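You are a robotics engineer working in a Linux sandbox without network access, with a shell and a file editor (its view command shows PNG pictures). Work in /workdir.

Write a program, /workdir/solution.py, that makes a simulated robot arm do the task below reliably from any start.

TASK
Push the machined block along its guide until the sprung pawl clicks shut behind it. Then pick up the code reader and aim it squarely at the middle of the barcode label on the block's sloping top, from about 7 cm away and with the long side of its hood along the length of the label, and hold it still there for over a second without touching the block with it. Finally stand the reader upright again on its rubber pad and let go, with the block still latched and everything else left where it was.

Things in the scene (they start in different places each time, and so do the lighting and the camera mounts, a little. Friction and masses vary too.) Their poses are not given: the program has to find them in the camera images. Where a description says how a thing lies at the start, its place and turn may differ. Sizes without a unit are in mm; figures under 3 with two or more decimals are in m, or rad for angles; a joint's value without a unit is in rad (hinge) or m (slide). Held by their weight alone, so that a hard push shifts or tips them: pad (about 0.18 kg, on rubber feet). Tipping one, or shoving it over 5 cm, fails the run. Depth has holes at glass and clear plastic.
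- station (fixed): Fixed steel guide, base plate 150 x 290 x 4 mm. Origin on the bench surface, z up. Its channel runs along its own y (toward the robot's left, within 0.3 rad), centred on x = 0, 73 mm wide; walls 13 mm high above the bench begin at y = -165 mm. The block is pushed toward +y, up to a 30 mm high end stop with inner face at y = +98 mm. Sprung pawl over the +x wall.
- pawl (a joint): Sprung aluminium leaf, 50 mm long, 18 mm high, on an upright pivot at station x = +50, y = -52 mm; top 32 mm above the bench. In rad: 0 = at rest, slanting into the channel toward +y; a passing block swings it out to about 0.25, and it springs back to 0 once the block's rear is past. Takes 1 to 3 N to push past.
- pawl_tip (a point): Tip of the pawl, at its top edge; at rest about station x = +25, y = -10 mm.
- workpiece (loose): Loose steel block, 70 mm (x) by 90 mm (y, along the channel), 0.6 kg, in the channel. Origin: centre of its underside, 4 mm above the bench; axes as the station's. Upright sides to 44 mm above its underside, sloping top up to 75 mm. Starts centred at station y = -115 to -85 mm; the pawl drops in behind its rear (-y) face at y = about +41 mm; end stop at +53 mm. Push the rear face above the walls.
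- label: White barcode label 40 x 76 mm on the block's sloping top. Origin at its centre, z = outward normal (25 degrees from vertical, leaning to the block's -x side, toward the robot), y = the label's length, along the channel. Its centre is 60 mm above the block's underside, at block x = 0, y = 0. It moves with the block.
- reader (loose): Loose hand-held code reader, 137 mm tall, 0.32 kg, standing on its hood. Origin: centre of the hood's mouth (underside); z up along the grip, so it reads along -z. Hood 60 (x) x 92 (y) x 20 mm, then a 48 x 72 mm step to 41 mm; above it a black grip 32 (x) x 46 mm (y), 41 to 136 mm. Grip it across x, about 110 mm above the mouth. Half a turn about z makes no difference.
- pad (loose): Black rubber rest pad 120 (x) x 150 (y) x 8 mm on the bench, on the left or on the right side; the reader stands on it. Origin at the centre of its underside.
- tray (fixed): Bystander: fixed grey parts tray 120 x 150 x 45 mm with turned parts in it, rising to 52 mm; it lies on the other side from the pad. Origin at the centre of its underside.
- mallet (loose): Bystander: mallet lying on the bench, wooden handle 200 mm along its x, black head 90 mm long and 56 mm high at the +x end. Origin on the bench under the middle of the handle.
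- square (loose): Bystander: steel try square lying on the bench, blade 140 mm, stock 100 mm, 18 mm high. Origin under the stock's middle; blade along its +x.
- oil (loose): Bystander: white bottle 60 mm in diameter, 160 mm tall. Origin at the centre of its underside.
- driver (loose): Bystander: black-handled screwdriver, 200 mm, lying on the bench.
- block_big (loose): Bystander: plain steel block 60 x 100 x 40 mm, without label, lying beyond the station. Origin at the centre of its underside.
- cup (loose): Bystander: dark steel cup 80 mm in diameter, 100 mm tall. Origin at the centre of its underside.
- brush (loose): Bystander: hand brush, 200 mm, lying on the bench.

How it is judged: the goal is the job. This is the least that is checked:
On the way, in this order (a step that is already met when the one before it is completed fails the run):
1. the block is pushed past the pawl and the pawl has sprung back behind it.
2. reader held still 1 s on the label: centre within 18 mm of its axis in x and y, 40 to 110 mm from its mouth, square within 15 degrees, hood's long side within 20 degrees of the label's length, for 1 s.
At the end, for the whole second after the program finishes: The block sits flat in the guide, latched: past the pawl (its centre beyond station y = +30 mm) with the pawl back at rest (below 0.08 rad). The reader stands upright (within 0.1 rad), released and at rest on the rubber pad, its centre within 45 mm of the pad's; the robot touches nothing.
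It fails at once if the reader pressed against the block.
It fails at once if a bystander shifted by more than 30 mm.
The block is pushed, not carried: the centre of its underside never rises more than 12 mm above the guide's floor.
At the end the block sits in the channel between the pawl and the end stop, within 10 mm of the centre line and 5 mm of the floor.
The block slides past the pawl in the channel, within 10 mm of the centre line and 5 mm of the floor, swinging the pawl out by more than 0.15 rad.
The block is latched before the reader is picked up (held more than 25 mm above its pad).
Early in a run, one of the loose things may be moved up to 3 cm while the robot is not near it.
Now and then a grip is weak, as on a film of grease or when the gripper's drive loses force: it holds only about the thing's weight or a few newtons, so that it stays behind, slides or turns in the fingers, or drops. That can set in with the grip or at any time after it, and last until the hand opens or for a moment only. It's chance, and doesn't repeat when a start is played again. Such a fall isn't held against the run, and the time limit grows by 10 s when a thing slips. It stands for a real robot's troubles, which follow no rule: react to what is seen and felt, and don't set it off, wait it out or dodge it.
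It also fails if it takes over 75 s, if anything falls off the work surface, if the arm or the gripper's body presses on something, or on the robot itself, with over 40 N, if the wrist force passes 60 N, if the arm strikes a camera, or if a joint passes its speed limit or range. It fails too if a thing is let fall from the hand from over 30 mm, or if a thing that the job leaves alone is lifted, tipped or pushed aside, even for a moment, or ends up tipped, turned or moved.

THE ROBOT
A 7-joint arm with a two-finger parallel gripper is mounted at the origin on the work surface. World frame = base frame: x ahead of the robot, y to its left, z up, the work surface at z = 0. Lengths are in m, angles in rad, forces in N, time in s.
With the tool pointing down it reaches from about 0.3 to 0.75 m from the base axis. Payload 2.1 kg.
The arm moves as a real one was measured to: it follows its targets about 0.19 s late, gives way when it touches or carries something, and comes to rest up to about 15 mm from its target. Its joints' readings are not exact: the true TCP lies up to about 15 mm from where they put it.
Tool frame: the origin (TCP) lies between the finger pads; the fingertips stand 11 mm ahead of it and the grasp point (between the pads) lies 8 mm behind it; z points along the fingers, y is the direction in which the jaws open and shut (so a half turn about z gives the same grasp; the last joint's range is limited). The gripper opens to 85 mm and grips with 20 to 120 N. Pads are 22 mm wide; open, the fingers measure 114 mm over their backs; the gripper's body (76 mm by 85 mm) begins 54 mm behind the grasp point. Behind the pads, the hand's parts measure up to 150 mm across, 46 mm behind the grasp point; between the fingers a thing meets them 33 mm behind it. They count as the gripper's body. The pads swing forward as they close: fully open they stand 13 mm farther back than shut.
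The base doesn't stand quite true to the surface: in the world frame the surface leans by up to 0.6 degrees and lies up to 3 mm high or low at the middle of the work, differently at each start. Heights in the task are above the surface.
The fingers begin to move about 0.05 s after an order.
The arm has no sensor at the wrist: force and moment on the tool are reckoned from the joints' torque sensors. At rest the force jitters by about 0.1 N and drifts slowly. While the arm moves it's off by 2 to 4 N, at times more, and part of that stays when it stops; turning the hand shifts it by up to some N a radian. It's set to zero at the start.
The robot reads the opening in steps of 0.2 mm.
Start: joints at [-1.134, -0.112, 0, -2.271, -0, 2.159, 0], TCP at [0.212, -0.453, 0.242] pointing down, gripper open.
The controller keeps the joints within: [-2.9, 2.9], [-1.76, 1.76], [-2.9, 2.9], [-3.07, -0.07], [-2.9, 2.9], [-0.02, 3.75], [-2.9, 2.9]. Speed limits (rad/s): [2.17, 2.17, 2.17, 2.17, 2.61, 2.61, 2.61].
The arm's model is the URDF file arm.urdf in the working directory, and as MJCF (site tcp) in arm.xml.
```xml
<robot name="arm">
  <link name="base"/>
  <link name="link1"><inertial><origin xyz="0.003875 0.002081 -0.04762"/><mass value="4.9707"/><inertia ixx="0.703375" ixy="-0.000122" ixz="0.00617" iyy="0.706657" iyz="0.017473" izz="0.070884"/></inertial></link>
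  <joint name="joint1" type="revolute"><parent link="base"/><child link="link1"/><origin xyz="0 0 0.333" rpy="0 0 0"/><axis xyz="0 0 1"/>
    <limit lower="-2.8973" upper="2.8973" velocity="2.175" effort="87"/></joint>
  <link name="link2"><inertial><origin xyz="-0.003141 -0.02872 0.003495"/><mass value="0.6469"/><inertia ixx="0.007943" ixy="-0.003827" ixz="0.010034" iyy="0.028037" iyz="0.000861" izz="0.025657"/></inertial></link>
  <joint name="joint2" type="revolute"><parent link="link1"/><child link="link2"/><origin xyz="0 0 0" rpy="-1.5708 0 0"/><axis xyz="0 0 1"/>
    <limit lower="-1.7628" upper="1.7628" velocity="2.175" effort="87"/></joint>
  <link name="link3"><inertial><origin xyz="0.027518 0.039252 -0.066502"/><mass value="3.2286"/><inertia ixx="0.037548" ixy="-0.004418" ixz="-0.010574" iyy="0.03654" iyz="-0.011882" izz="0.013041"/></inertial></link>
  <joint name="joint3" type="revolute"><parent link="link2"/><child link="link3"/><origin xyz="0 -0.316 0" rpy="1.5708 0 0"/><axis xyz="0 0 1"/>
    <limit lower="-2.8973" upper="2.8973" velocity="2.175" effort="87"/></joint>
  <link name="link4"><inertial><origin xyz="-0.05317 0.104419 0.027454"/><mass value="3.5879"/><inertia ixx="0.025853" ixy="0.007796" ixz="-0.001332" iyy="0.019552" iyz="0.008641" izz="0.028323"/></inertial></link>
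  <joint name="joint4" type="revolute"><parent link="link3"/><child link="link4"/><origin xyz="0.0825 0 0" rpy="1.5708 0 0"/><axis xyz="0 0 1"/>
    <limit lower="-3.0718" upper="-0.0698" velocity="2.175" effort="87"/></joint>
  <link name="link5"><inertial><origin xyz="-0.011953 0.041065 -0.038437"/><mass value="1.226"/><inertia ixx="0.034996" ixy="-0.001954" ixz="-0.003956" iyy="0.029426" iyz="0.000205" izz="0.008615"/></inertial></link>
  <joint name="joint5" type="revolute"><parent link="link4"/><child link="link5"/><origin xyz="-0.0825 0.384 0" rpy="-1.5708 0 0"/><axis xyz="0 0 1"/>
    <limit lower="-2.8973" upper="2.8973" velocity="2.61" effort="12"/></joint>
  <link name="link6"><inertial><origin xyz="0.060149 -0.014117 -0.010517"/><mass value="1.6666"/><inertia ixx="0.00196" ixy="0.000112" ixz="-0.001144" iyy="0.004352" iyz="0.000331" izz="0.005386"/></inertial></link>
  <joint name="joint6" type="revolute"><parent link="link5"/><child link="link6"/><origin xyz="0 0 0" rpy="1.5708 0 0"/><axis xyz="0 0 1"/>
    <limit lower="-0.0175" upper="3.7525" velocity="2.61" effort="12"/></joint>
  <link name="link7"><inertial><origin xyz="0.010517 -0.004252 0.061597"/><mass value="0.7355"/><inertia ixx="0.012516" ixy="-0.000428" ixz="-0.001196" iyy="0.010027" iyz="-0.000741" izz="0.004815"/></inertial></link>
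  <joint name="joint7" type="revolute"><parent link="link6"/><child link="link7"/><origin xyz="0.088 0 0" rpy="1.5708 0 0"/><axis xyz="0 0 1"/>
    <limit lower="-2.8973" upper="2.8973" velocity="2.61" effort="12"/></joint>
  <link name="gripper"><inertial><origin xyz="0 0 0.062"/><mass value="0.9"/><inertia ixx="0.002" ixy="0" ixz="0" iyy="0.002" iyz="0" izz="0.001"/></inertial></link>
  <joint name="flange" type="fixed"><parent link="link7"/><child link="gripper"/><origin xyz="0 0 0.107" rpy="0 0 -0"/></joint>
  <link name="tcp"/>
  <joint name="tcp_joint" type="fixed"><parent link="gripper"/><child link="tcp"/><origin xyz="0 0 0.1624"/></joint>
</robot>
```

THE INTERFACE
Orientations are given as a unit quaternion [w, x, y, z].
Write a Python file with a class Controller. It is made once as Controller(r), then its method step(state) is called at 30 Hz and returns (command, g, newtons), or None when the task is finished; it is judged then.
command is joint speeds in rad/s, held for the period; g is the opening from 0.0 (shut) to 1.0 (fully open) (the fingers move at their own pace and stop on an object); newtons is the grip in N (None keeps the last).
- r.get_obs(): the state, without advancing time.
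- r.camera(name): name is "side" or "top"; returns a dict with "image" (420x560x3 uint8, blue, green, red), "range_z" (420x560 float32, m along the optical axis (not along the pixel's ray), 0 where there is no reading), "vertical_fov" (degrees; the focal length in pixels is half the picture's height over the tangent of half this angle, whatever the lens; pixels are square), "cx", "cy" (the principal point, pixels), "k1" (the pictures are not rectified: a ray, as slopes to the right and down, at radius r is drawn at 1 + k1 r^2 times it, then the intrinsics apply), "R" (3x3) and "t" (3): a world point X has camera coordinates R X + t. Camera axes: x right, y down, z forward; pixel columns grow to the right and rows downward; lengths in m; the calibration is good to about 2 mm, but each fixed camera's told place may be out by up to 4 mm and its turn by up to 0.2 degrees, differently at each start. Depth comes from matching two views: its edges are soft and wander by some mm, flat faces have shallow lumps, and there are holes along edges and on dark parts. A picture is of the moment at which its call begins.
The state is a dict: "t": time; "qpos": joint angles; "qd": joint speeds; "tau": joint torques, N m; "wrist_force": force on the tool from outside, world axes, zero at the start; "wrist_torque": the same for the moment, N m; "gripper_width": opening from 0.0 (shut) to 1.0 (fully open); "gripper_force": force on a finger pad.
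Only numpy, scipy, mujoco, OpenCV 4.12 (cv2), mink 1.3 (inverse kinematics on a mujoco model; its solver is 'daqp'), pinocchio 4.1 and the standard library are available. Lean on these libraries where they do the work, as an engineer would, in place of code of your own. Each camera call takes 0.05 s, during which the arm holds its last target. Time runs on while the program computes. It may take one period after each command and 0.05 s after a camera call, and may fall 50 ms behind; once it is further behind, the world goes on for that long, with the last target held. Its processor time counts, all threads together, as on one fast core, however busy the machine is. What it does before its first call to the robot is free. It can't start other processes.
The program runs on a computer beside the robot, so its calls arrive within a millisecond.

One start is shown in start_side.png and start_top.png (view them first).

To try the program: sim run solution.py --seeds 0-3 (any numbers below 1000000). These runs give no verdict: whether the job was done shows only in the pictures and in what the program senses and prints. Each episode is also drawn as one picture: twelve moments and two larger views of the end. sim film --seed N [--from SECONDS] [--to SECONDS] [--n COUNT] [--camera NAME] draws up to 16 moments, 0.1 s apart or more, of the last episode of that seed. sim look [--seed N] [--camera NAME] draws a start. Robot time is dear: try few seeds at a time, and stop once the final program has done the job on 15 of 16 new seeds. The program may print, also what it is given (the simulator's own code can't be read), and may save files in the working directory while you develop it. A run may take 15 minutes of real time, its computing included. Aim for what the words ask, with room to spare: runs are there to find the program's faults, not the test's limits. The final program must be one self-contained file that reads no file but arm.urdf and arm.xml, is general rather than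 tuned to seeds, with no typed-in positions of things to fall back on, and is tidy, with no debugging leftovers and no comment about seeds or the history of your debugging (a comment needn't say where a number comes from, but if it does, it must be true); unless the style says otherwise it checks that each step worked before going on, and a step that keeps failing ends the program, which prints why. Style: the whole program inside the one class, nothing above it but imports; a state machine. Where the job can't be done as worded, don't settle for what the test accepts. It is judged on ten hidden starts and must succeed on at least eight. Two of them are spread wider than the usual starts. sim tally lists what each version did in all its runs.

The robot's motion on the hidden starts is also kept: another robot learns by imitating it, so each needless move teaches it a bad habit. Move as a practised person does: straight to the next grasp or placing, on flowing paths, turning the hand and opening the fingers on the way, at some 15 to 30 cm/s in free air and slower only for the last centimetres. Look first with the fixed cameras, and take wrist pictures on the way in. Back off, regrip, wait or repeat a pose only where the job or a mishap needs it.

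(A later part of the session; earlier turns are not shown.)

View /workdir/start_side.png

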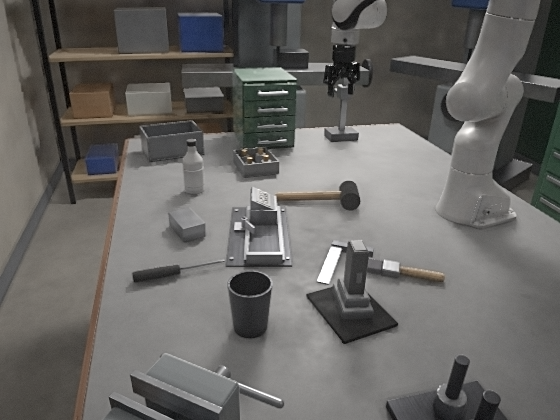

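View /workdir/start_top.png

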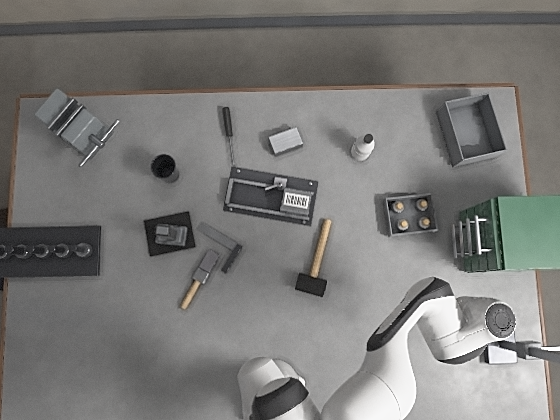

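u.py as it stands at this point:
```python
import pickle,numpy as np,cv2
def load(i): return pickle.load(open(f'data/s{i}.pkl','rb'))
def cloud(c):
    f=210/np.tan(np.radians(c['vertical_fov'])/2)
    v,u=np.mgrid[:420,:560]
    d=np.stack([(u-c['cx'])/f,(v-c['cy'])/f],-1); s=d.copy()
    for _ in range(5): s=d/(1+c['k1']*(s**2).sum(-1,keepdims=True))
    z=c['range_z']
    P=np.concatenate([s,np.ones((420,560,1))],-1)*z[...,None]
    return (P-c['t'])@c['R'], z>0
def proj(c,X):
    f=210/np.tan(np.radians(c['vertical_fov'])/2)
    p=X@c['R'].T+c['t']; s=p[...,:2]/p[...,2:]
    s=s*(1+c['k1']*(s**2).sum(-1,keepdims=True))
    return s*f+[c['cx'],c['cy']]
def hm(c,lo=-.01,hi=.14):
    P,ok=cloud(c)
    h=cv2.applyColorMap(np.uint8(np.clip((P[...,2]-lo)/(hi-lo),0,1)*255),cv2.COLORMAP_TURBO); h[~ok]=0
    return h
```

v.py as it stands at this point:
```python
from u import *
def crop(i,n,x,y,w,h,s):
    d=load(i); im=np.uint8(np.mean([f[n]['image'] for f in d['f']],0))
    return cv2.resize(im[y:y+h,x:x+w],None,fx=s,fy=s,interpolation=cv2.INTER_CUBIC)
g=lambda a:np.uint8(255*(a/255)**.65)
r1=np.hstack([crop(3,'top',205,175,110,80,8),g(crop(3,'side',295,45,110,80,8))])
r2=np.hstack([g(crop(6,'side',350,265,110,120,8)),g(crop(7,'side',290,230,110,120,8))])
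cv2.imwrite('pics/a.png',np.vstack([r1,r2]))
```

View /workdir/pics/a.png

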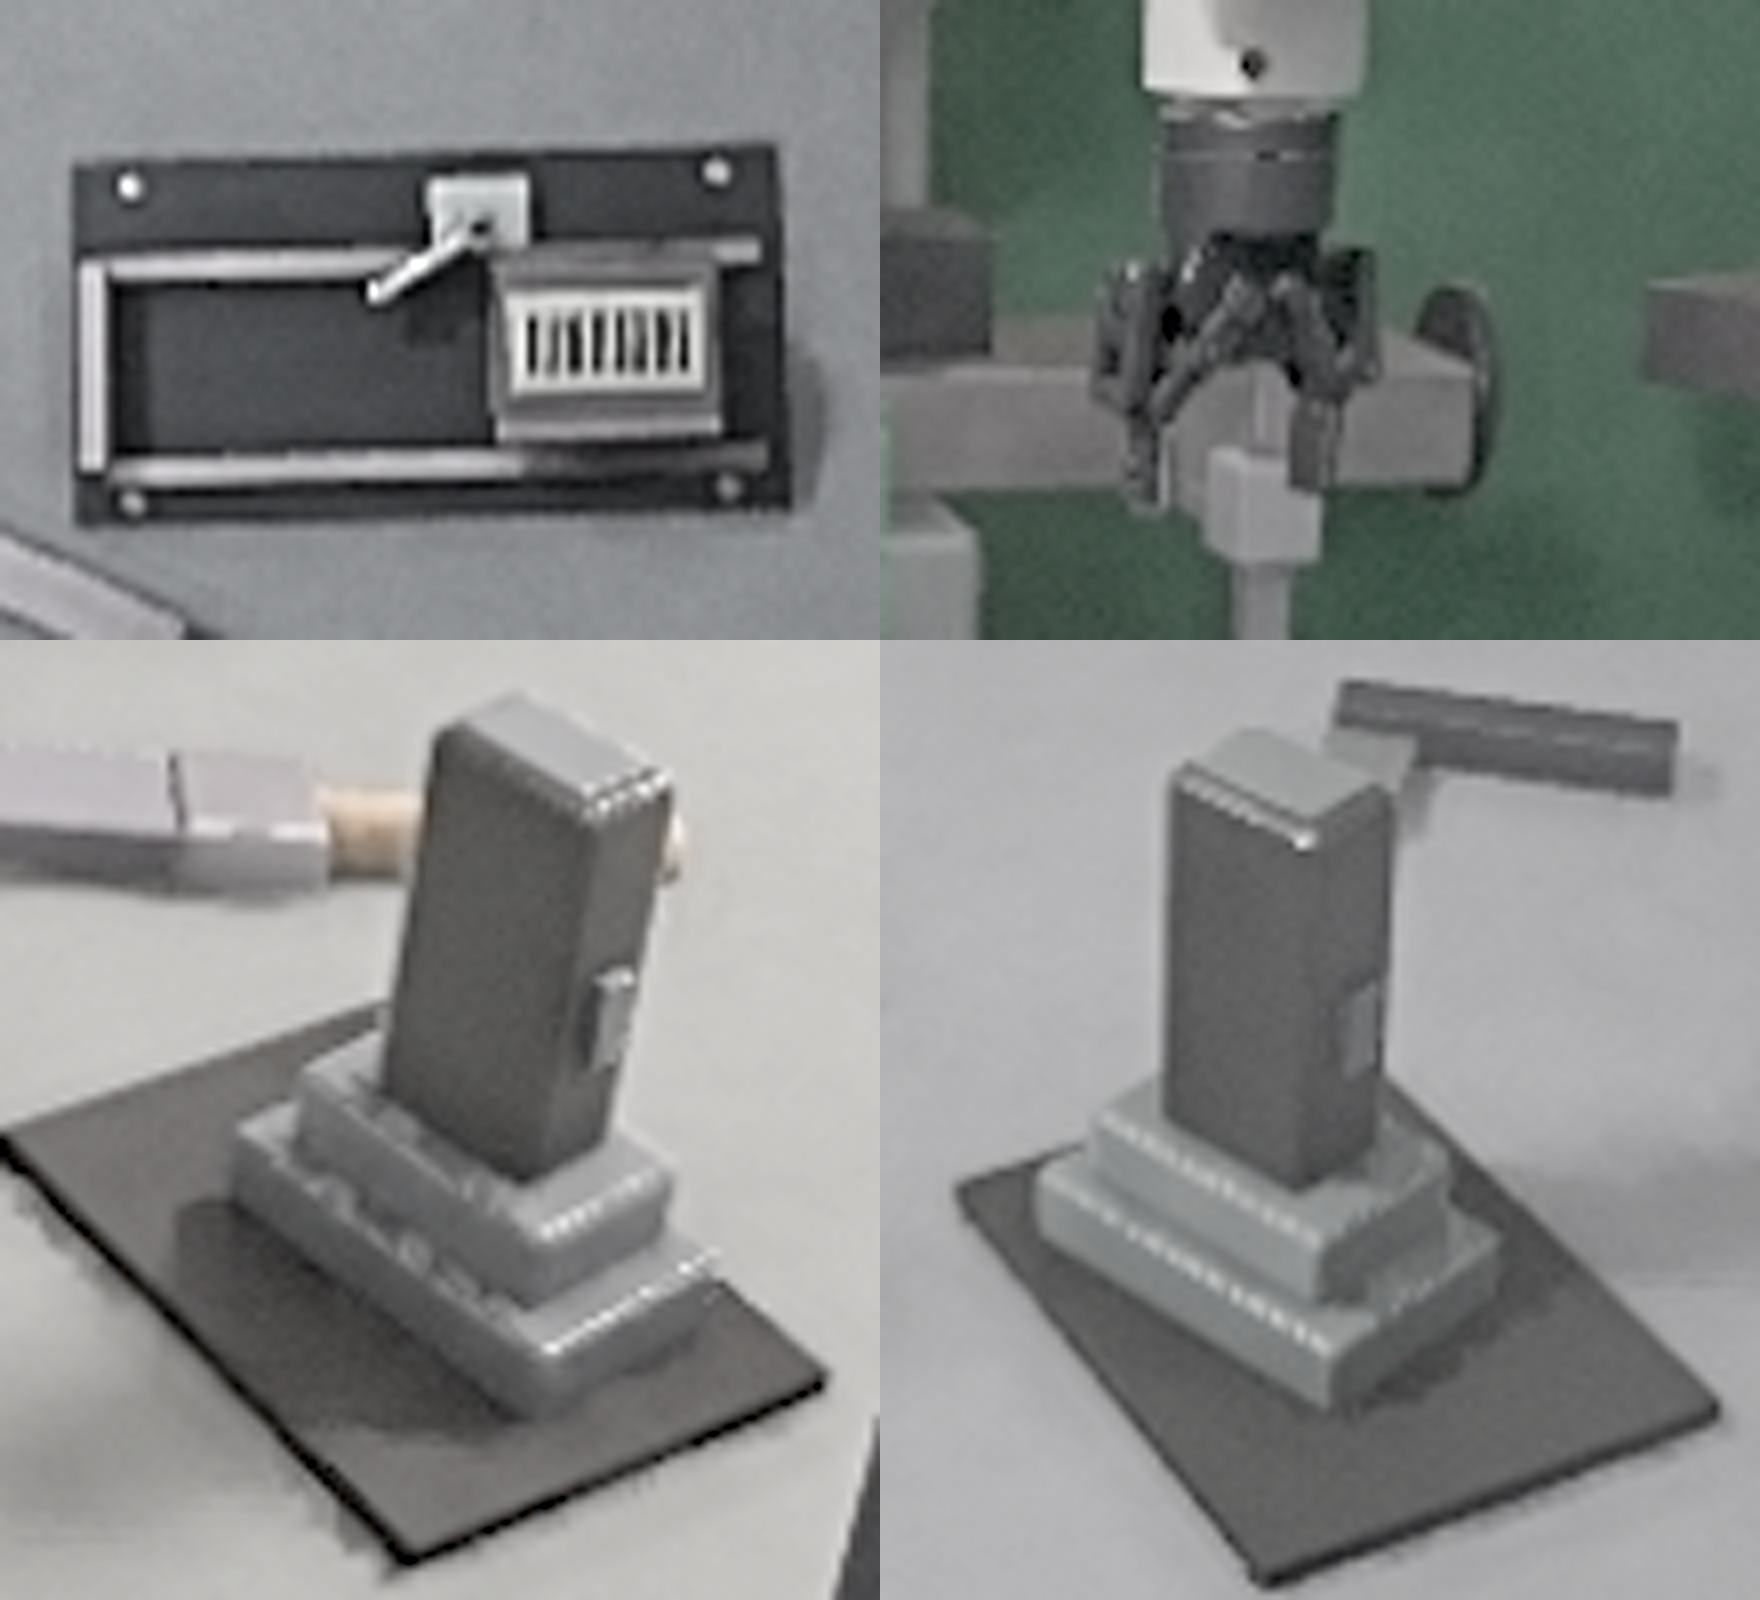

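```bash
cd /workdir; mkdir -p parts; cat > parts/0head.py <<'E'
import itertools
from collections import deque
from types import SimpleNamespace

import cv2
import mink
import mujoco
import numpy as np
from scipy.ndimage import gaussian_filter1d
from scipy.spatial.transform import Rotation


class Controller:
    # Solids as boxes (centre, half size) in their own frames.
    READER = (((0, 0, .010), (.030, .046, .010)),
              ((0, 0, .0305), (.024, .036, .0105)),
              ((0, 0, .089), (.016, .023, .048)))
    PLATE = ((0, -.030, .002), (.075, .145, .002))
    PAD = ((0, 0, .004), (.060, .075, .004))
    SLOPE = np.radians(25)
    WORK_AREA = ((.15, -.65), (.90, .65))

E
cat > parts/3vision.py <<'E'
    # ---------------------------------------------------------------- geometry

    @staticmethod
    def pose(xyz=(0, 0, 0), turn=(0, 0, 0)):
        """Homogeneous transform from a position and a rotation vector."""
        T = np.eye(4)
        T[:3, :3] = cv2.Rodrigues(np.asarray(turn, float))[0]
        T[:3, 3] = xyz
        return T

    @staticmethod
    def apply(T, points):
        return np.asarray(points) @ T[:3, :3].T + T[:3, 3]

    @staticmethod
    def turn_between(A, B):
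        """World rotation vector that takes the axes of A to those of B."""
        return Rotation.from_matrix(B[:3, :3] @ A[:3, :3].T).as_rotvec()

    @staticmethod
    def corners(box):
        return np.add(box[0], np.array(list(itertools.product((-1, 1), repeat=3))) * box[1])

    # ------------------------------------------------------------ shape models

    def solid_model(self, solids, spacing=.006):
        """Sample the edges and faces of convex solids, each given as eight corners."""
        quads = ((0, 1, 3, 2), (4, 6, 7, 5), (0, 4, 5, 1), (2, 3, 7, 6), (0, 2, 6, 4), (1, 5, 7, 3))
        edges, faces, planes = [], [], []

        def between(a, b, count=None):
            count = count or max(2, round(np.linalg.norm(b - a) / spacing))
            return a + np.outer((np.arange(count) + .5) / count, b - a)

        for v in solids:
            normals = np.array([np.cross(v[b] - v[a], v[d] - v[a]) for a, b, _, d in quads])
            normals /= np.linalg.norm(normals, axis=1, keepdims=True)
            planes.append((normals, np.array([n @ v[q[0]] for n, q in zip(normals, quads)])))
            for i, j in itertools.combinations(range(6), 2):
                if shared := set(quads[i]) & set(quads[j]):
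                    a, b = v[list(shared)]
                    along = (b - a) / np.linalg.norm(b - a)
                    edges += [(p, along, normals[i], normals[j]) for p in between(a, b)]
            for n, (a, b, c, d) in zip(normals, quads):
                starts = between(v[a], v[b])
                for start, end in zip(starts, between(v[d], v[c], len(starts))):
                    faces += [(p, n) for p in between(start, end)]
        return SimpleNamespace(solids=solids, planes=planes, edges=np.array(edges),
                               shade=np.zeros(len(edges)), faces=np.array(faces))

    def outline_model(self, T, half, shade, spacing):
        """Outline of a flat rectangle that is lighter (+1) or darker (-1) than its surround."""
        ring = self.apply(T, np.array([(-1, -1, 0), (1, -1, 0), (1, 1, 0), (-1, 1, 0)]) * half)
        edges = []
        for a, b in zip(ring, np.roll(ring, -1, axis=0)):
            length = np.linalg.norm(b - a)
            edges += [(a + (b - a) * s / length, (b - a) / length, T[:3, 2], T[:3, 2])
                      for s in np.arange(spacing / 2, length, spacing)]
        return SimpleNamespace(solids=[], planes=[], edges=np.array(edges),
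                               shade=np.full(len(edges), shade), faces=np.zeros((0, 2, 3)))

    def build_models(self):
        self.plate_model, self.pad_model = (
            self.outline_model(self.pose(np.add(centre, (0, 0, half[2]))), half, -1, .008)
            for centre, half in (self.PLATE, self.PAD))
        self.reader_model = self.solid_model([self.corners(box) for box in self.READER])
        self.label_on_block = self.pose((0, 0, .060), (0, -self.SLOPE, 0))
        label = self.outline_model(self.label_on_block, (.020, .038, 0), 1, .003)
        wedge = self.corners(((0, 0, .030), (.035, .045, .030)))
        wedge[1::2, 2] = .044, .044, .075, .075
        self.block_model = self.solid_model([wedge])
        self.block_model.edges = np.concatenate([self.block_model.edges, label.edges])
        self.block_model.shade = np.concatenate([self.block_model.shade, label.shade])

    # ------------------------------------------------------------------ vision

    def look(self, name):
        """Take a picture, and prepare its contrast gradients and its camera's corrected pose."""
        shot = self.robot.camera(name)
        R, depth = np.asarray(shot["R"]), shot["range_z"]
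        light = np.log(cv2.cvtColor(shot["image"], cv2.COLOR_BGR2GRAY).astype(np.float32) + 20)
        gradients = []
        for blur in (1.5, .7):
            soft = cv2.GaussianBlur(light, (0, 0), blur)
            gradients.append([cv2.Sobel(soft, -1, dx, 1 - dx, scale=(blur + .3) / 8) for dx in (1, 0)])
        return SimpleNamespace(
            name=name, R=R, eye=self.camera_shift[name] - R.T @ shot["t"], k1=shot["k1"],
            focal=len(depth) / 2 / np.tan(np.radians(shot["vertical_fov"]) / 2),
            centre=np.array([shot["cx"], shot["cy"]]), light=light, gradients=gradients, depth=depth)

    @staticmethod
    def project(view, points):
        """Column, row and depth of world points."""
        p = (points - view.eye) @ view.R.T
        slopes = p[..., :2] / p[..., 2:]
        bulge = 1 + view.k1 * (slopes[..., :1] ** 2 + slopes[..., 1:] ** 2)
        p[..., :2] = slopes * bulge * view.focal + view.centre
        return p

    @staticmethod
    def sample(image, columns, rows, mode=cv2.INTER_LINEAR):
        return cv2.remap(image, np.atleast_2d(columns).astype(np.float32),
                         np.atleast_2d(rows).astype(np.float32), mode).reshape(columns.shape)

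    def cloud(self, view):
        """World point of every pixel; a pixel without depth lands on the camera."""
        if view.name not in self.rays:
            rows, columns = np.indices(view.depth.shape)
            drawn = (np.dstack([columns, rows]) - view.centre) / view.focal
            slopes = cv2.undistortPoints(drawn.reshape(-1, 1, 2), np.eye(3), np.array([view.k1, 0, 0, 0]))
            self.rays[view.name] = np.dstack([slopes.reshape(drawn.shape), np.ones(rows.shape)])
        return self.rays[view.name] * view.depth[..., None] @ view.R + view.eye

    def visible_samples(self, model, T, view):
        """The model's edge and face samples that this camera can see at pose T."""
        eye = self.apply(np.linalg.inv(T), view.eye)

        def unhidden(points):
            column, row, depth = self.project(view, self.apply(T, points)).T
            seen = self.sample(view.depth, column, row, cv2.INTER_NEAREST)
            clear = (seen == 0) | (seen > depth - .12)
            for normals, offsets in model.planes:
                rate = (eye - points) @ normals.T
                crossing = (offsets - .0005 - points @ normals.T) / rate
                enter = np.where(rate < 0, crossing, 0).max(axis=1)
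                clear &= enter >= np.where(rate > 0, crossing, 1).min(axis=1)
            return clear

        point, along = model.edges[:, 0], model.edges[:, 1]
        facing = (np.einsum("ik,ijk->ij", eye - point, model.edges[:, 2:]) > 0).sum(axis=1)
        keep = (facing > 0) & unhidden(point)
        run = self.project(view, self.apply(T, point + .001 * along)) - self.project(view, self.apply(T, point))
        inward = np.c_[run[:, 1], -run[:, 0]] / np.hypot(run[:, :1], run[:, 1:2])
        faces = model.faces[:, 0]
        if len(faces):
            # Depth is only trusted well inside the silhouette.
            mask = np.zeros(view.depth.shape, np.uint8)
            for solid in model.solids:
                outline = np.int32(self.project(view, self.apply(T, solid))[:, :2].round())
                cv2.fillConvexPoly(mask, cv2.convexHull(outline), 1)
            column, row, _ = self.project(view, self.apply(T, faces)).T
            inner = self.sample(cv2.erode(mask, np.ones((7, 7))), column, row, cv2.INTER_NEAREST) > 0
            faces = faces[inner & (model.faces[:, 1] @ eye > .45 * np.linalg.norm(eye)) & unhidden(faces)]
            faces = faces[::1 + len(faces) // 60]
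        return SimpleNamespace(points=np.r_[point[keep], faces], inward=np.float32(inward[keep]),
                               shade=np.float32(model.shade[keep]),
                               weight=np.float32(np.where(facing[keep] == 1, 1, .4)))

    def agreement(self, model, T, view, moves, fine):
        """How well the picture bears out the model at T after each small move in its own frame.

        Returns the edge scores and the depth scores, each 1 at best."""
        seen = self.visible_samples(model, T, view)
        count = len(seen.weight)
        if count < 15:
            return np.zeros((2, len(moves)))
        base = self.project(view, self.apply(T, seen.points))
        nudged = [self.apply(T @ self.pose(d[:3], d[3:]), seen.points) for d in 1e-4 * np.eye(6)]
        slope = np.float32((self.project(view, np.array(nudged)) - base) / 1e-4)
        column, row, depth = (np.float32(moves) @ slope[..., i].copy() + np.float32(base[:, i]) for i in range(3))
        contrast = sum(self.sample(gradient, column[:, :count], row[:, :count]) * seen.inward[:, i]
                       for i, gradient in enumerate(view.gradients[fine]))
        contrast = np.where(seen.shade == 0, abs(contrast), np.maximum(contrast * seen.shade, 0))
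        edges = contrast / (contrast + .08) @ seen.weight / max(seen.weight.sum(), 50)
        if len(seen.points) == count:
            return np.array([edges, 0 * edges])
        miss = self.sample(view.depth, column[:, count:], row[:, count:], cv2.INTER_NEAREST) - depth[:, count:]
        return np.array([edges, (1 / (1 + (miss / .012) ** 2)).sum(axis=1) / max(miss.shape[1], 20)])

    def fit(self, model, T, views, spread, rounds=6, tries=300, pivot=(0, 0, 0)):
        """Refine a pose by cross-entropy search; spread is the doubt along and about its own axes.

        Returns the pose with its edge and depth scores in the view that shows it best."""
        moves = self.random.normal(size=(tries, 6)) * spread
        for i in range(rounds):
            moves[0] = 0
            about_origin = np.c_[moves[:, :3] - np.cross(moves[:, 3:], pivot), moves[:, 3:]]
            scores = np.array([self.agreement(model, T, view, about_origin, 2 * i >= rounds) for view in views])
            merit = scores[:, 0] + .3 * scores[:, 1]
            best = np.argsort(-merit.sum(axis=0))[:12]
            mean = about_origin[best[:6]].mean(axis=0)
            T = T @ self.pose(mean[:3], mean[3:])
            scatter = moves[best] - moves[best[:6]].mean(axis=0)
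            moves = (self.random.normal(size=(tries, 12)) @ scatter / 3
                     + self.random.normal(size=(tries, 6)) * spread * .08)
        edges, depth = scores[merit[:, best[0]].argmax(), :, best[0]]
        return SimpleNamespace(T=T, edges=edges, depth=depth, merit=merit[:, best[0]].mean())

    def find_bench(self, views):
        """Fit the bench plane, and raise or lower the cameras so that they agree on it."""
        low, high = np.array(self.WORK_AREA)
        middle = (low + high) / 2
        planes = []
        for view in views:
            p = self.cloud(view)[::3, ::3].reshape(-1, 3)
            p = p[(abs(p[:, 2]) < .025) & (p[:, :2] > low).all(axis=1) & (p[:, :2] < high).all(axis=1)]
            terms = np.c_[p[:, :2] - middle, np.ones(len(p))]
            flat = np.ones(len(p), bool)
            for _ in range(6):
                plane = np.linalg.lstsq(terms[flat], p[flat, 2], rcond=None)[0]
                miss = p[:, 2] - terms @ plane
                flat = abs(miss) < 2.2 * miss[flat].std()
            planes.append(plane)
        rise_x, rise_y, height = np.mean(planes, axis=0)
        height = np.clip(height, -.003, .003)
        for view, plane in zip(views, planes):
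            self.shift_camera(view, (0, 0, height - plane[2]))
        return self.pose((0, 0, height - middle @ (rise_x, rise_y)), (rise_y, -rise_x, 0))

    def shift_camera(self, view, shift):
        view.eye = view.eye + shift
        self.camera_shift[view.name] = self.camera_shift[view.name] + shift

    def find_dark_plate(self, top, box, middle, reach, yaws):
        """Rough pose on the bench of a dark rectangle, within reach (x, y) of a point."""
        cell = .004
        a, b = (round(h / cell) for h in box[1][:2])
        m, n = (round(r / cell) + b + 4 for r in reach)
        x, y = np.mgrid[-m:m + 1, -n:n + 1] * cell
        pixels = self.project(top, self.apply(self.bench, np.dstack([x, y, 0 * x]) + (*middle, 2 * box[1][2])))
        plan = cv2.GaussianBlur(self.sample(top.light, pixels[..., 0], pixels[..., 1]), (0, 0), 1)
        found = []
        for yaw in yaws:
            turned = cv2.warpAffine(plan, cv2.getRotationMatrix2D((n, m), -np.degrees(yaw), 1),
                                    plan.shape[::-1], borderMode=cv2.BORDER_REPLICATE)
            long_sides = cv2.blur(np.tanh(cv2.Sobel(turned, -1, 0, 1)), (2 * b + 1, 1))
            ends = cv2.blur(np.tanh(cv2.Sobel(turned, -1, 1, 0)), (1, 2 * a + 1))
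            sides = np.array([np.roll(long_sides, -a, 0), -np.roll(long_sides, a, 0),
                              np.roll(ends, -b, 1), -np.roll(ends, b, 1)])
            _, score, _, (j, i) = cv2.minMaxLoc(sides.mean(axis=0) + sides.min(axis=0))
            centre = self.pose((*middle, 0), (0, 0, yaw)) @ self.pose((x[i, j], y[i, j], 0))
            found.append((score, centre))
        return self.bench @ max(found, key=lambda f: f[0])[1] @ self.pose((-box[0][0], -box[0][1], 0))

    def find_station(self, top, side):
        """Find the base plate, and slide the cameras so that they agree on it."""
        low, high = np.array(self.WORK_AREA)
        rough = self.find_dark_plate(top, self.PLATE, (low + high) / 2, (high - low) / 4, np.linspace(-.44, .44, 23))
        above = self.fit(self.plate_model, rough, [top], (.003, .003, 0, 0, 0, .02))
        beside = self.fit(self.plate_model, above.T, [side], (.005, .005, 0, 0, 0, 0))
        if above.edges < .45:
            return None
        gap = beside.T[:3, 3] - above.T[:3, 3]
        if beside.edges < .3 or np.linalg.norm(gap) > .025:
            return above.T
        self.shift_camera(top, gap / 2)
        self.shift_camera(side, -gap / 2)
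        return self.pose(gap / 2) @ above.T

    def block_at(self, y):
        return self.station @ self.pose((0, y, .004))

    def find_block(self, views, low, high):
        """Station y of the block, searched for between two bounds; None if it is not seen."""
        moves = np.outer(np.linspace(-.015, .015, 31), (0, 1, 0, 0, 0, 0))
        found = []
        for y in np.arange(low + .015, high + .015, .030):
            scores = np.array([self.agreement(self.block_model, self.block_at(y), view, moves, True) for view in views])
            merit = scores[:, 0] + .3 * scores[:, 1]
            found += zip(merit.sum(axis=0), merit.max(axis=0), y + moves[:, 1])
        _, merit, y = max(found)
        self.dbg('block', merit, y)
        return y if merit > .45 else None

    def blobs(self, top, low, high):
        """Bench-frame point sets of the things in the work area whose tops lie between two heights."""
        points = self.apply(np.linalg.inv(self.bench), self.cloud(top))
        raised = cv2.morphologyEx(np.uint8((points[..., 2] > low) & (top.depth > 0)), cv2.MORPH_OPEN, np.ones((2, 2)))
        _, labels, stats, _ = cv2.connectedComponentsWithStats(raised)
        for i, (left, upper, width, height, area) in enumerate(stats):
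            if i and 30 < area < 4000:
                window = np.s_[upper:upper + height, left:left + width]
                blob = points[window][(labels[window] == i) & (top.depth[window] > 0)]
                middle = np.median(blob[:, :2], axis=0)
                if (np.percentile(blob[:, 2], 90) < high
                        and (middle > self.WORK_AREA[0]).all() and (middle < self.WORK_AREA[1]).all()):
                    yield blob

    def find_standing_reader(self, top, side):
        """Best fit of an upright reader to any thing of about its height, or None."""
        found = []
        for blob in self.blobs(top, .115, .165):
            if len(blob) < 600:
                x, y, _ = np.median(blob, axis=0)
                found += [self.fit(self.reader_model, self.bench @ self.pose((x, y, .008), (0, 0, yaw)), [top, side],
                                   (.004, .004, 0, 0, 0, .15), rounds=2, tries=100)
                          for yaw in np.arange(-3, 3) * np.pi / 6]
        found = [self.fit(self.reader_model, f.T, [top, side], (.003, .003, .001, 0, 0, .1))
                 for f in sorted(found, key=lambda f: -f.merit)[:2]]
        return max(found, key=lambda f: f.merit, default=None)

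E
cat > t.py <<'E'
import os; os.environ['OPENBLAS_NUM_THREADS']='1'
from u import *
import time,sys
cv2.setNumThreads(0)
exec(open('parts/0head.py').read()+open('parts/3vision.py').read())
def mk(f):
    c=Controller.__new__(Controller); c.robot=SimpleNamespace(camera=lambda n:f[n]); c.camera_shift=dict(top=np.zeros(3),side=np.zeros(3)); c.rays={}; c.random=np.random.default_rng(0); c.build_models(); c.dbg=lambda *a:print('  ',*a); return c
def draw(c,im,v,items,centre,w=60,s=4):
    u0=c.project(v,centre[None])[0,:2].round().astype(int)-w
    o=cv2.warpAffine(np.uint8(255*(im/255)**.7),np.array([[s,0,-u0[0]*s],[0,s,-u0[1]*s]],float),(2*w*s,2*w*s),flags=cv2.INTER_CUBIC)
    for m,T in items:
        S=c.visible_samples(m,T,v)
        for k,p in enumerate(c.project(v,c.apply(T,S.points))[:len(S.weight)]): cv2.circle(o,tuple(((p[:2]-u0)*s).round().astype(int)),1,(0,0,255),-1)
    return o
if __name__=='__main__':
  tiles=[]
  for i in range(12):
    f=load(i)['f'][0]; c=mk(f); t=[time.process_time()]; tk=lambda:t.append(time.process_time())
    top,side=c.look('top'),c.look('side');tk(); c.bench=c.find_bench([top,side]);tk(); c.station=c.find_station(top,side);tk()
    y=c.find_block([top,side],-.16,-.04);tk(); r=c.find_standing_reader(top,side);tk()
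    p=c.fit(c.pad_model,c.find_dark_plate(top,c.PAD,r.T[:2,3],(.05,.05),np.arange(-1.57,1.57,.08)),[top,side],(.003,.003,0,0,0,.04));tk()
    c.find_block([top],-.16,-.04);c.find_block([side],-.16,-.04)
    yaw=lambda T:round(np.arctan2(T[1,0],T[0,0]),2)
    print(i,'st',c.station[:3,3].round(3),yaw(c.station),'shift',(c.camera_shift['top']*1e3).round(1),'rd',r.T[:3,3].round(3),yaw(r.T),np.round([r.edges,r.depth,r.merit],2),'pad',(np.linalg.inv(p.T)@r.T)[:3,3].round(3),yaw(p.T),round(p.edges,2),np.diff(t).round(2))
    it=[(c.plate_model,c.station),(c.block_model,c.block_at(y)),(c.reader_model,r.T),(c.pad_model,p.T)]
    tiles.append(np.hstack([draw(c,f[v.name]['image'],v,it,ce,w,s) for ce,w,s in((c.apply(c.station,(0,-.03,0)),60,3),(c.apply(r.T,(0,0,.06)),45,4)) for v in(top,side)]))
  cv2.imwrite('pics/a.png',np.vstack(tiles[:5]));cv2.imwrite('pics/b.png',np.vstack(tiles[6:11]))
E
python t.py
```

View /workdir/pics/a.png

```text
   block 0.70206726 -0.11000000000000001
   block 0.7046957 -0.10900000000000001
   block 0.60494477 -0.11300000000000002
0 st [0.662 0.107 0.003] 0.18 shift [-2.2  0.3 -3. ] rd [ 0.504 -0.321  0.009] -0.36 [0.55 0.83 0.8 ] pad [-0.001 -0.007  0.008] 0.07 0.41 [0.02 0.15 0.06 0.02 0.32 0.03]
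   block 0.6089736 -0.10400000000000001
   block 0.6089736 -0.10400000000000001
   block 0.48373306 -0.10900000000000001
1 st [ 0.547 -0.057 -0.003] 0.27 shift [ 2.  -4.4  1.1] rd [ 0.405 -0.393  0.005] 0.27 [0.6  0.67 0.76] pad [-0.004 -0.013  0.007] 0.01 0.42 [0.01 0.1  0.06 0.02 0.3  0.03]
   block 0.6696664 -0.09700000000000002
   block 0.6992384 -0.09400000000000001
   block 0.50727034 -0.10100000000000002
2 st [ 0.57  -0.096 -0.003] -0.25 shift [ 0.4  2.5 -1.3] rd [0.436 0.436 0.01 ] -0.4 [0.64 0.79 0.85] pad [0.009 0.006 0.009] -0.21 0.41 [0.01 0.1  0.06 0.02 0.32 0.03]
   block 0.6812655 -0.09800000000000002
   block 0.6854329 -0.09700000000000002
   block 0.5474782 -0.10900000000000001
3 st [ 0.482  0.074 -0.001] 0.05 shift [-0.7  6.2  0.3] rd [0.435 0.442 0.006] -0.51 [0.54 0.86 0.79] pad [0.005 0.005 0.007] 0.0 0.42 [0.01 0.1  0.06 0.02 0.3  0.03]
   block 0.6999843 -0.10100000000000002
   block 0.6999843 -0.10100000000000002
   block 0.43916935 -0.10900000000000001
4 st [ 0.596  0.111 -0.002] -0.25 shift [ 2.3  2.5 -0.7] rd [ 0.447 -0.43   0.005] 0.15 [0.55 0.82 0.74] pad [ 0.011 -0.014  0.005] -0.02 0.43 [0.01 0.1  0.06 0.02 0.32 0.03]
   block 0.6052672 -0.10100000000000002
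   block 0.6052672 -0.10100000000000002
   block 0.58752483 -0.10400000000000001
5 st [ 0.55  -0.117  0.001] 0.02 shift [ 1.9  1.3 -3.5] rd [0.469 0.431 0.014] -0.22 [0.58 0.71 0.79] pad [0.004 0.006 0.008] -0.29 0.41 [0.01 0.1  0.06 0.02 0.33 0.03]
   block 0.7444254 -0.09800000000000002
   block 0.75432587 -0.09700000000000002
   block 0.6123891 -0.10100000000000002
6 st [0.544 0.063 0.002] -0.07 shift [ 0.1  3.  -0.7] rd [0.395 0.415 0.01 ] 0.3 [0.54 0.79 0.76] pad [-0.012  0.008  0.007] 0.21 0.39 [0.01 0.09 0.06 0.02 0.31 0.03]
   block 0.6555467 -0.08900000000000002
   block 0.6555467 -0.08900000000000002
   block 0.54460335 -0.09600000000000002
7 st [0.628 0.087 0.003] -0.04 shift [ 1.3  2.1 -0.4] rd [0.503 0.343 0.011] 0.44 [0.53 0.84 0.76] pad [ 0.008 -0.013  0.007] 0.15 0.43 [0.01 0.1  0.06 0.01 0.32 0.03]
   block 0.7636327 -0.10100000000000002
   block 0.7636327 -0.10100000000000002
   block 0.57612133 -0.10400000000000001
8 st [0.602 0.055 0.002] 0.12 shift [-0.4  0.6 -0.2] rd [0.407 0.269 0.012] 0.06 [0.52 0.82 0.76] pad [-0.002 -0.008  0.009] -0.26 0.43 [0.01 0.1  0.05 0.02 0.32 0.03]
   block 0.71003264 -0.10300000000000002
   block 0.71003264 -0.10300000000000002
   block 0.41871026 -0.11700000000000002
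9 st [ 0.564  0.136 -0.004] -0.29 shift [-0.7  3.6  2.8] rd [0.416 0.433 0.006] 0.48 [0.43 0.96 0.68] pad [-0.003  0.01   0.009] 0.0 0.39 [0.01 0.1  0.06 0.02 0.32 0.03]
   block 0.7724304 -0.11300000000000002
   block 0.7724304 -0.11300000000000002
   block 0.4738883 -0.11700000000000002
10 st [ 0.58   0.055 -0.   ] -0.22 shift [-0.4  3.4  1. ] rd [ 0.504 -0.457  0.005] -0.35 [0.55 0.81 0.73] pad [-0.001 -0.016  0.008] -0.11 0.41 [0.01 0.1  0.06 0.02 0.39 0.03]
   block 0.70224357 -0.09500000000000001
   block 0.71301633 -0.09400000000000001
   block 0.5256697 -0.09500000000000001
11 st [ 0.636 -0.098 -0.   ] 0.17 shift [5.  5.1 3.1] rd [0.566 0.342 0.006] -0.41 [0.51 0.9  0.77] pad [ 0.007 -0.012  0.008] -0.15 0.44 [0.01 0.1  0.06 0.02 0.3  0.03]
```

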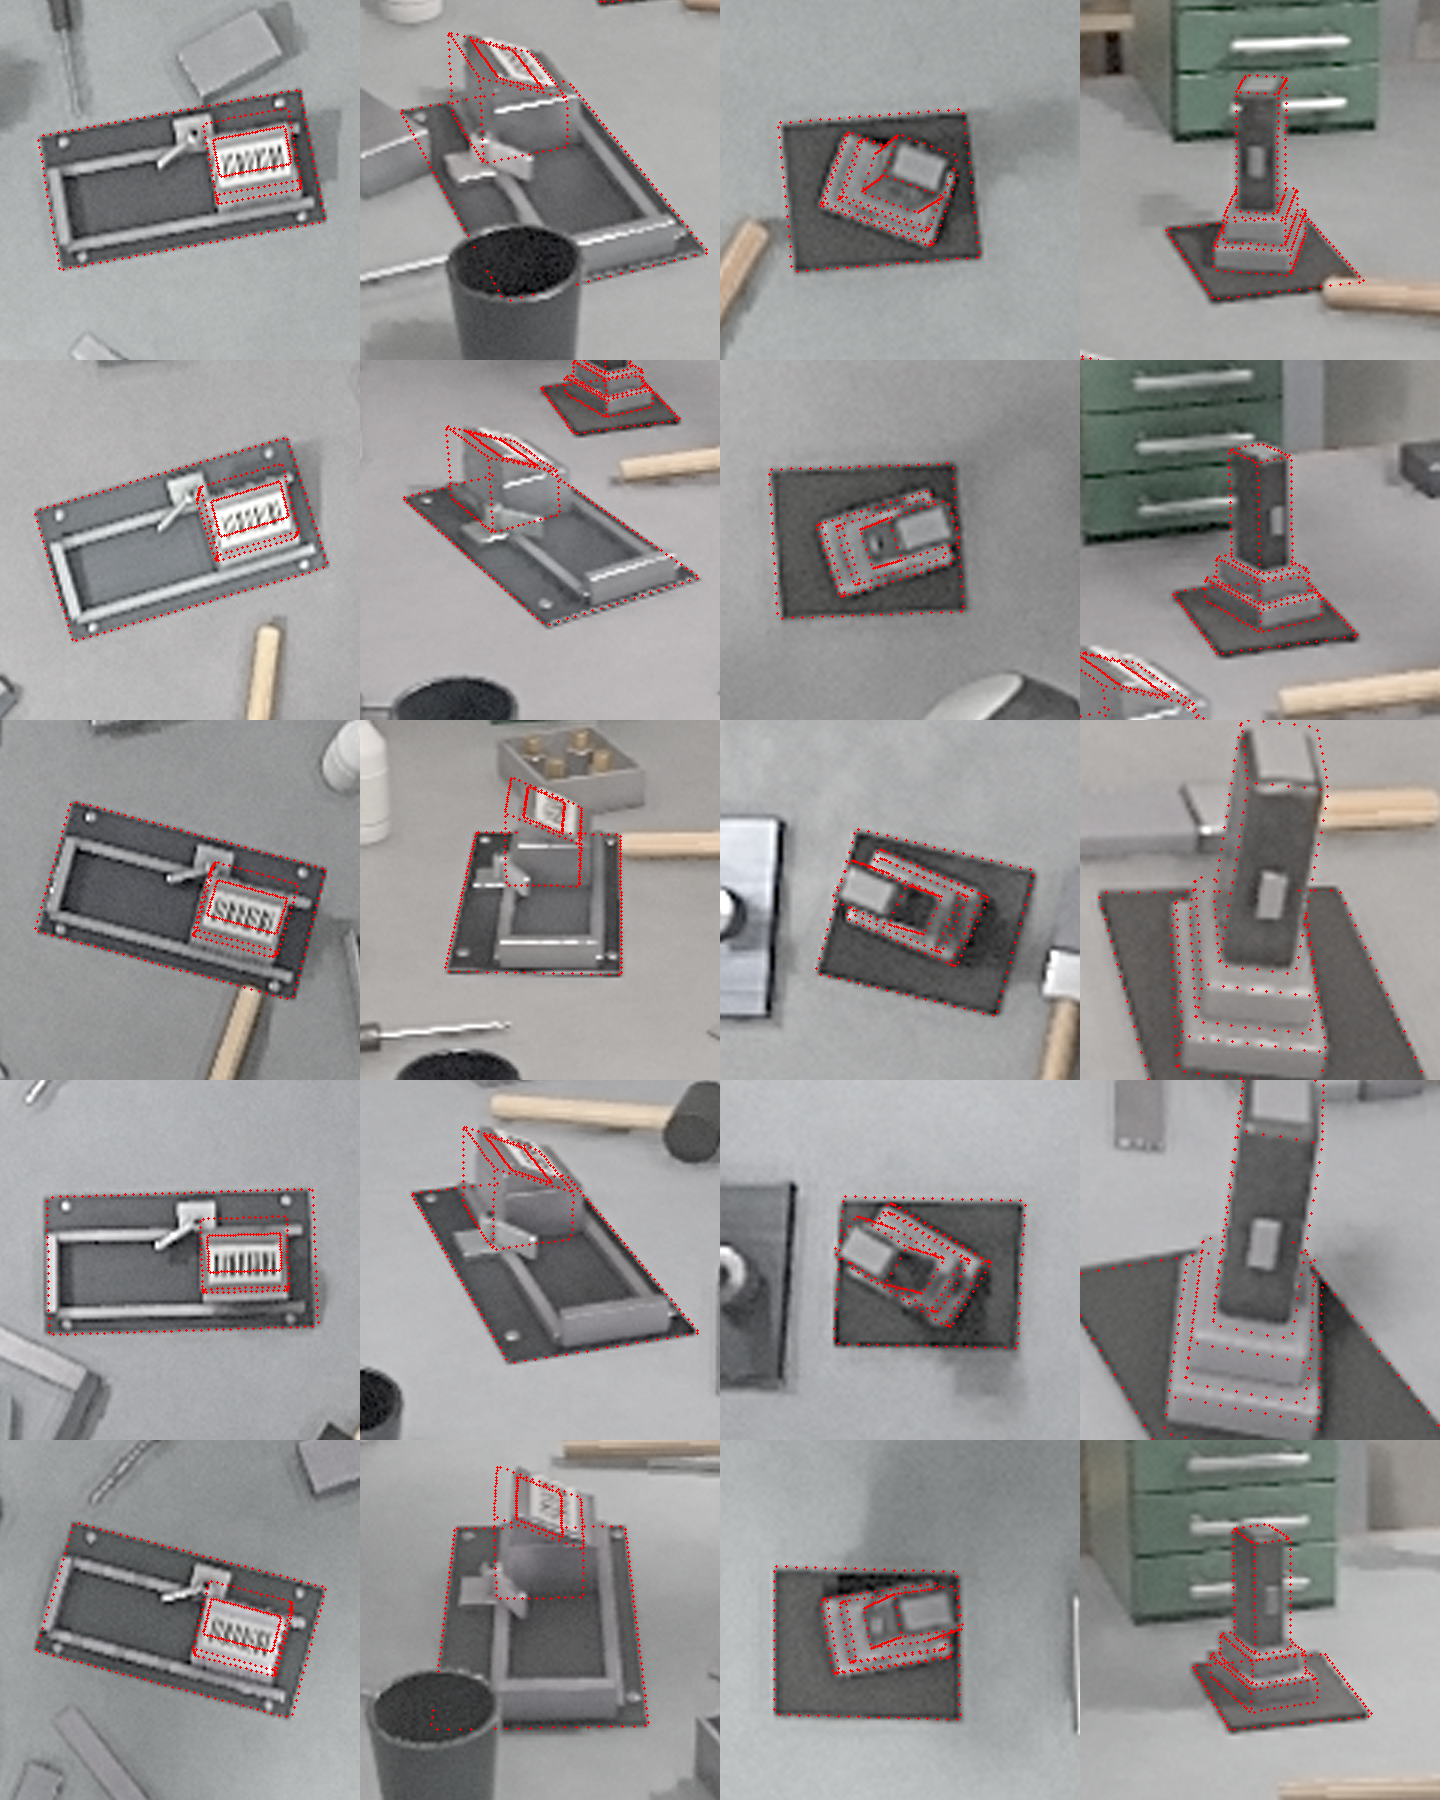

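```bash
cd /workdir; sed -i 's/np.where(facing\[keep\] == 1, 1, .4)/np.where((facing == 1) | (model.shade != 0), 1, .4)[keep]/' parts/3vision.py
cat > v.py <<'E'
from t import *
acc={z:[] for z in(.004,.013,.030,.064)}
x,y=np.mgrid[-.1:.1:.0005,-.2:.14:.0005]
for i in range(12):
    f=load(i)['f'][0]; c=mk(f); top,side=c.look('top'),c.look('side'); c.bench=c.find_bench([top,side]); c.station=c.find_station(top,side)
    yb=c.find_block([top],-.16,-.04)
    for z in acc:
        p=c.project(top,c.apply(c.station,np.dstack([x,y+(yb+.1 if z>.06 else 0),0*x+z]))); acc[z].append(np.exp(c.sample(top.light,p[...,0],p[...,1]))-20)
A={z:np.mean(a,0) for z,a in acc.items()}
from scipy.signal import find_peaks
def ed(p,ax):
    g=np.gradient(p); return [(round(ax[k]*1e3,1),round(float(g[k]),1)) for k in find_peaks(abs(g),height=3)[0]]
np.set_printoptions(legacy='1.25')
print('walls x',ed(A[.013][:,440:560].mean(1),x[:,0]))
print('plate x',ed(A[.004][:,440:560].mean(1),x[:,0]))
print('plate y',ed(A[.004][280:300].mean(0),y[0]))
print('stop y',ed(A[.030][140:200].mean(0),y[0]))
print('label x',ed(A[.064][:,150:250].mean(1),x[:,0]))
print('label y',ed(A[.064][160:200].mean(0),y[0]))
cv2.imwrite('pics/a.png',np.vstack([np.hstack([A[.004],A[.013]]),np.hstack([A[.03],A[.064]])]))
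E
python v.py | grep -v block
```

View /workdir/pics/a.png

```text
walls x [(-75.5, -6.1), (-59.5, 13.2), (-48.5, -11.6), (24.0, 13.6), (35.0, -11.0), (72.5, 6.5)]
plate x [(-74.5, -6.2), (-58.0, 12.7), (-47.0, -11.3), (25.5, 13.2), (36.5, -11.0), (74.5, 6.6)]
plate y [(-176.5, -5.7), (-175.5, -5.7), (-73.0, 8.5), (-58.5, -4.8), (-50.5, 3.2), (-33.0, -10.4), (-29.5, -4.4), (115.0, 5.7)]
stop y [(-174.5, -4.4), (-142.0, 6.9), (-138.5, 3.1), (-130.5, -4.2), (-126.5, 4.7), (-116.5, 3.3), (-102.5, 3.4), (-91.5, 5.2), (-88.5, -3.9), (-82.0, 3.9), (-70.5, -5.0), (-56.5, -4.6), (-53.5, -5.5), (98.5, 9.7), (109.0, -9.2), (115.0, 3.6)]
label x [(-82.0, -4.5), (-65.5, 6.5), (-57.5, -4.4), (-50.5, 6.9), (-31.0, 5.3), (-23.5, -6.8), (0.0, 7.6), (8.5, -4.2), (21.5, -9.7), (62.5, 5.1)]
label y [(-141.5, 12.7), (-137.5, 5.0), (-132.0, -14.1), (-128.0, 7.4), (-124.0, -8.5), (-118.5, 14.7), (-107.5, -11.6), (-103.5, 17.5), (-100.5, -8.2), (-94.0, 12.1), (-90.0, -10.3), (-84.0, 12.5), (-80.5, -3.2), (-76.5, -3.0), (-72.5, -5.2), (-68.5, 15.8), (-61.5, -7.4), (-57.0, -13.6), (94.5, 3.2), (97.0, 4.2), (99.0, 3.1)]
[ WARN:0@5.197] global loadsave.cpp:1063 imwrite_ Unsupported depth image for selected encoder is fallbacked to CV_8U.
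```

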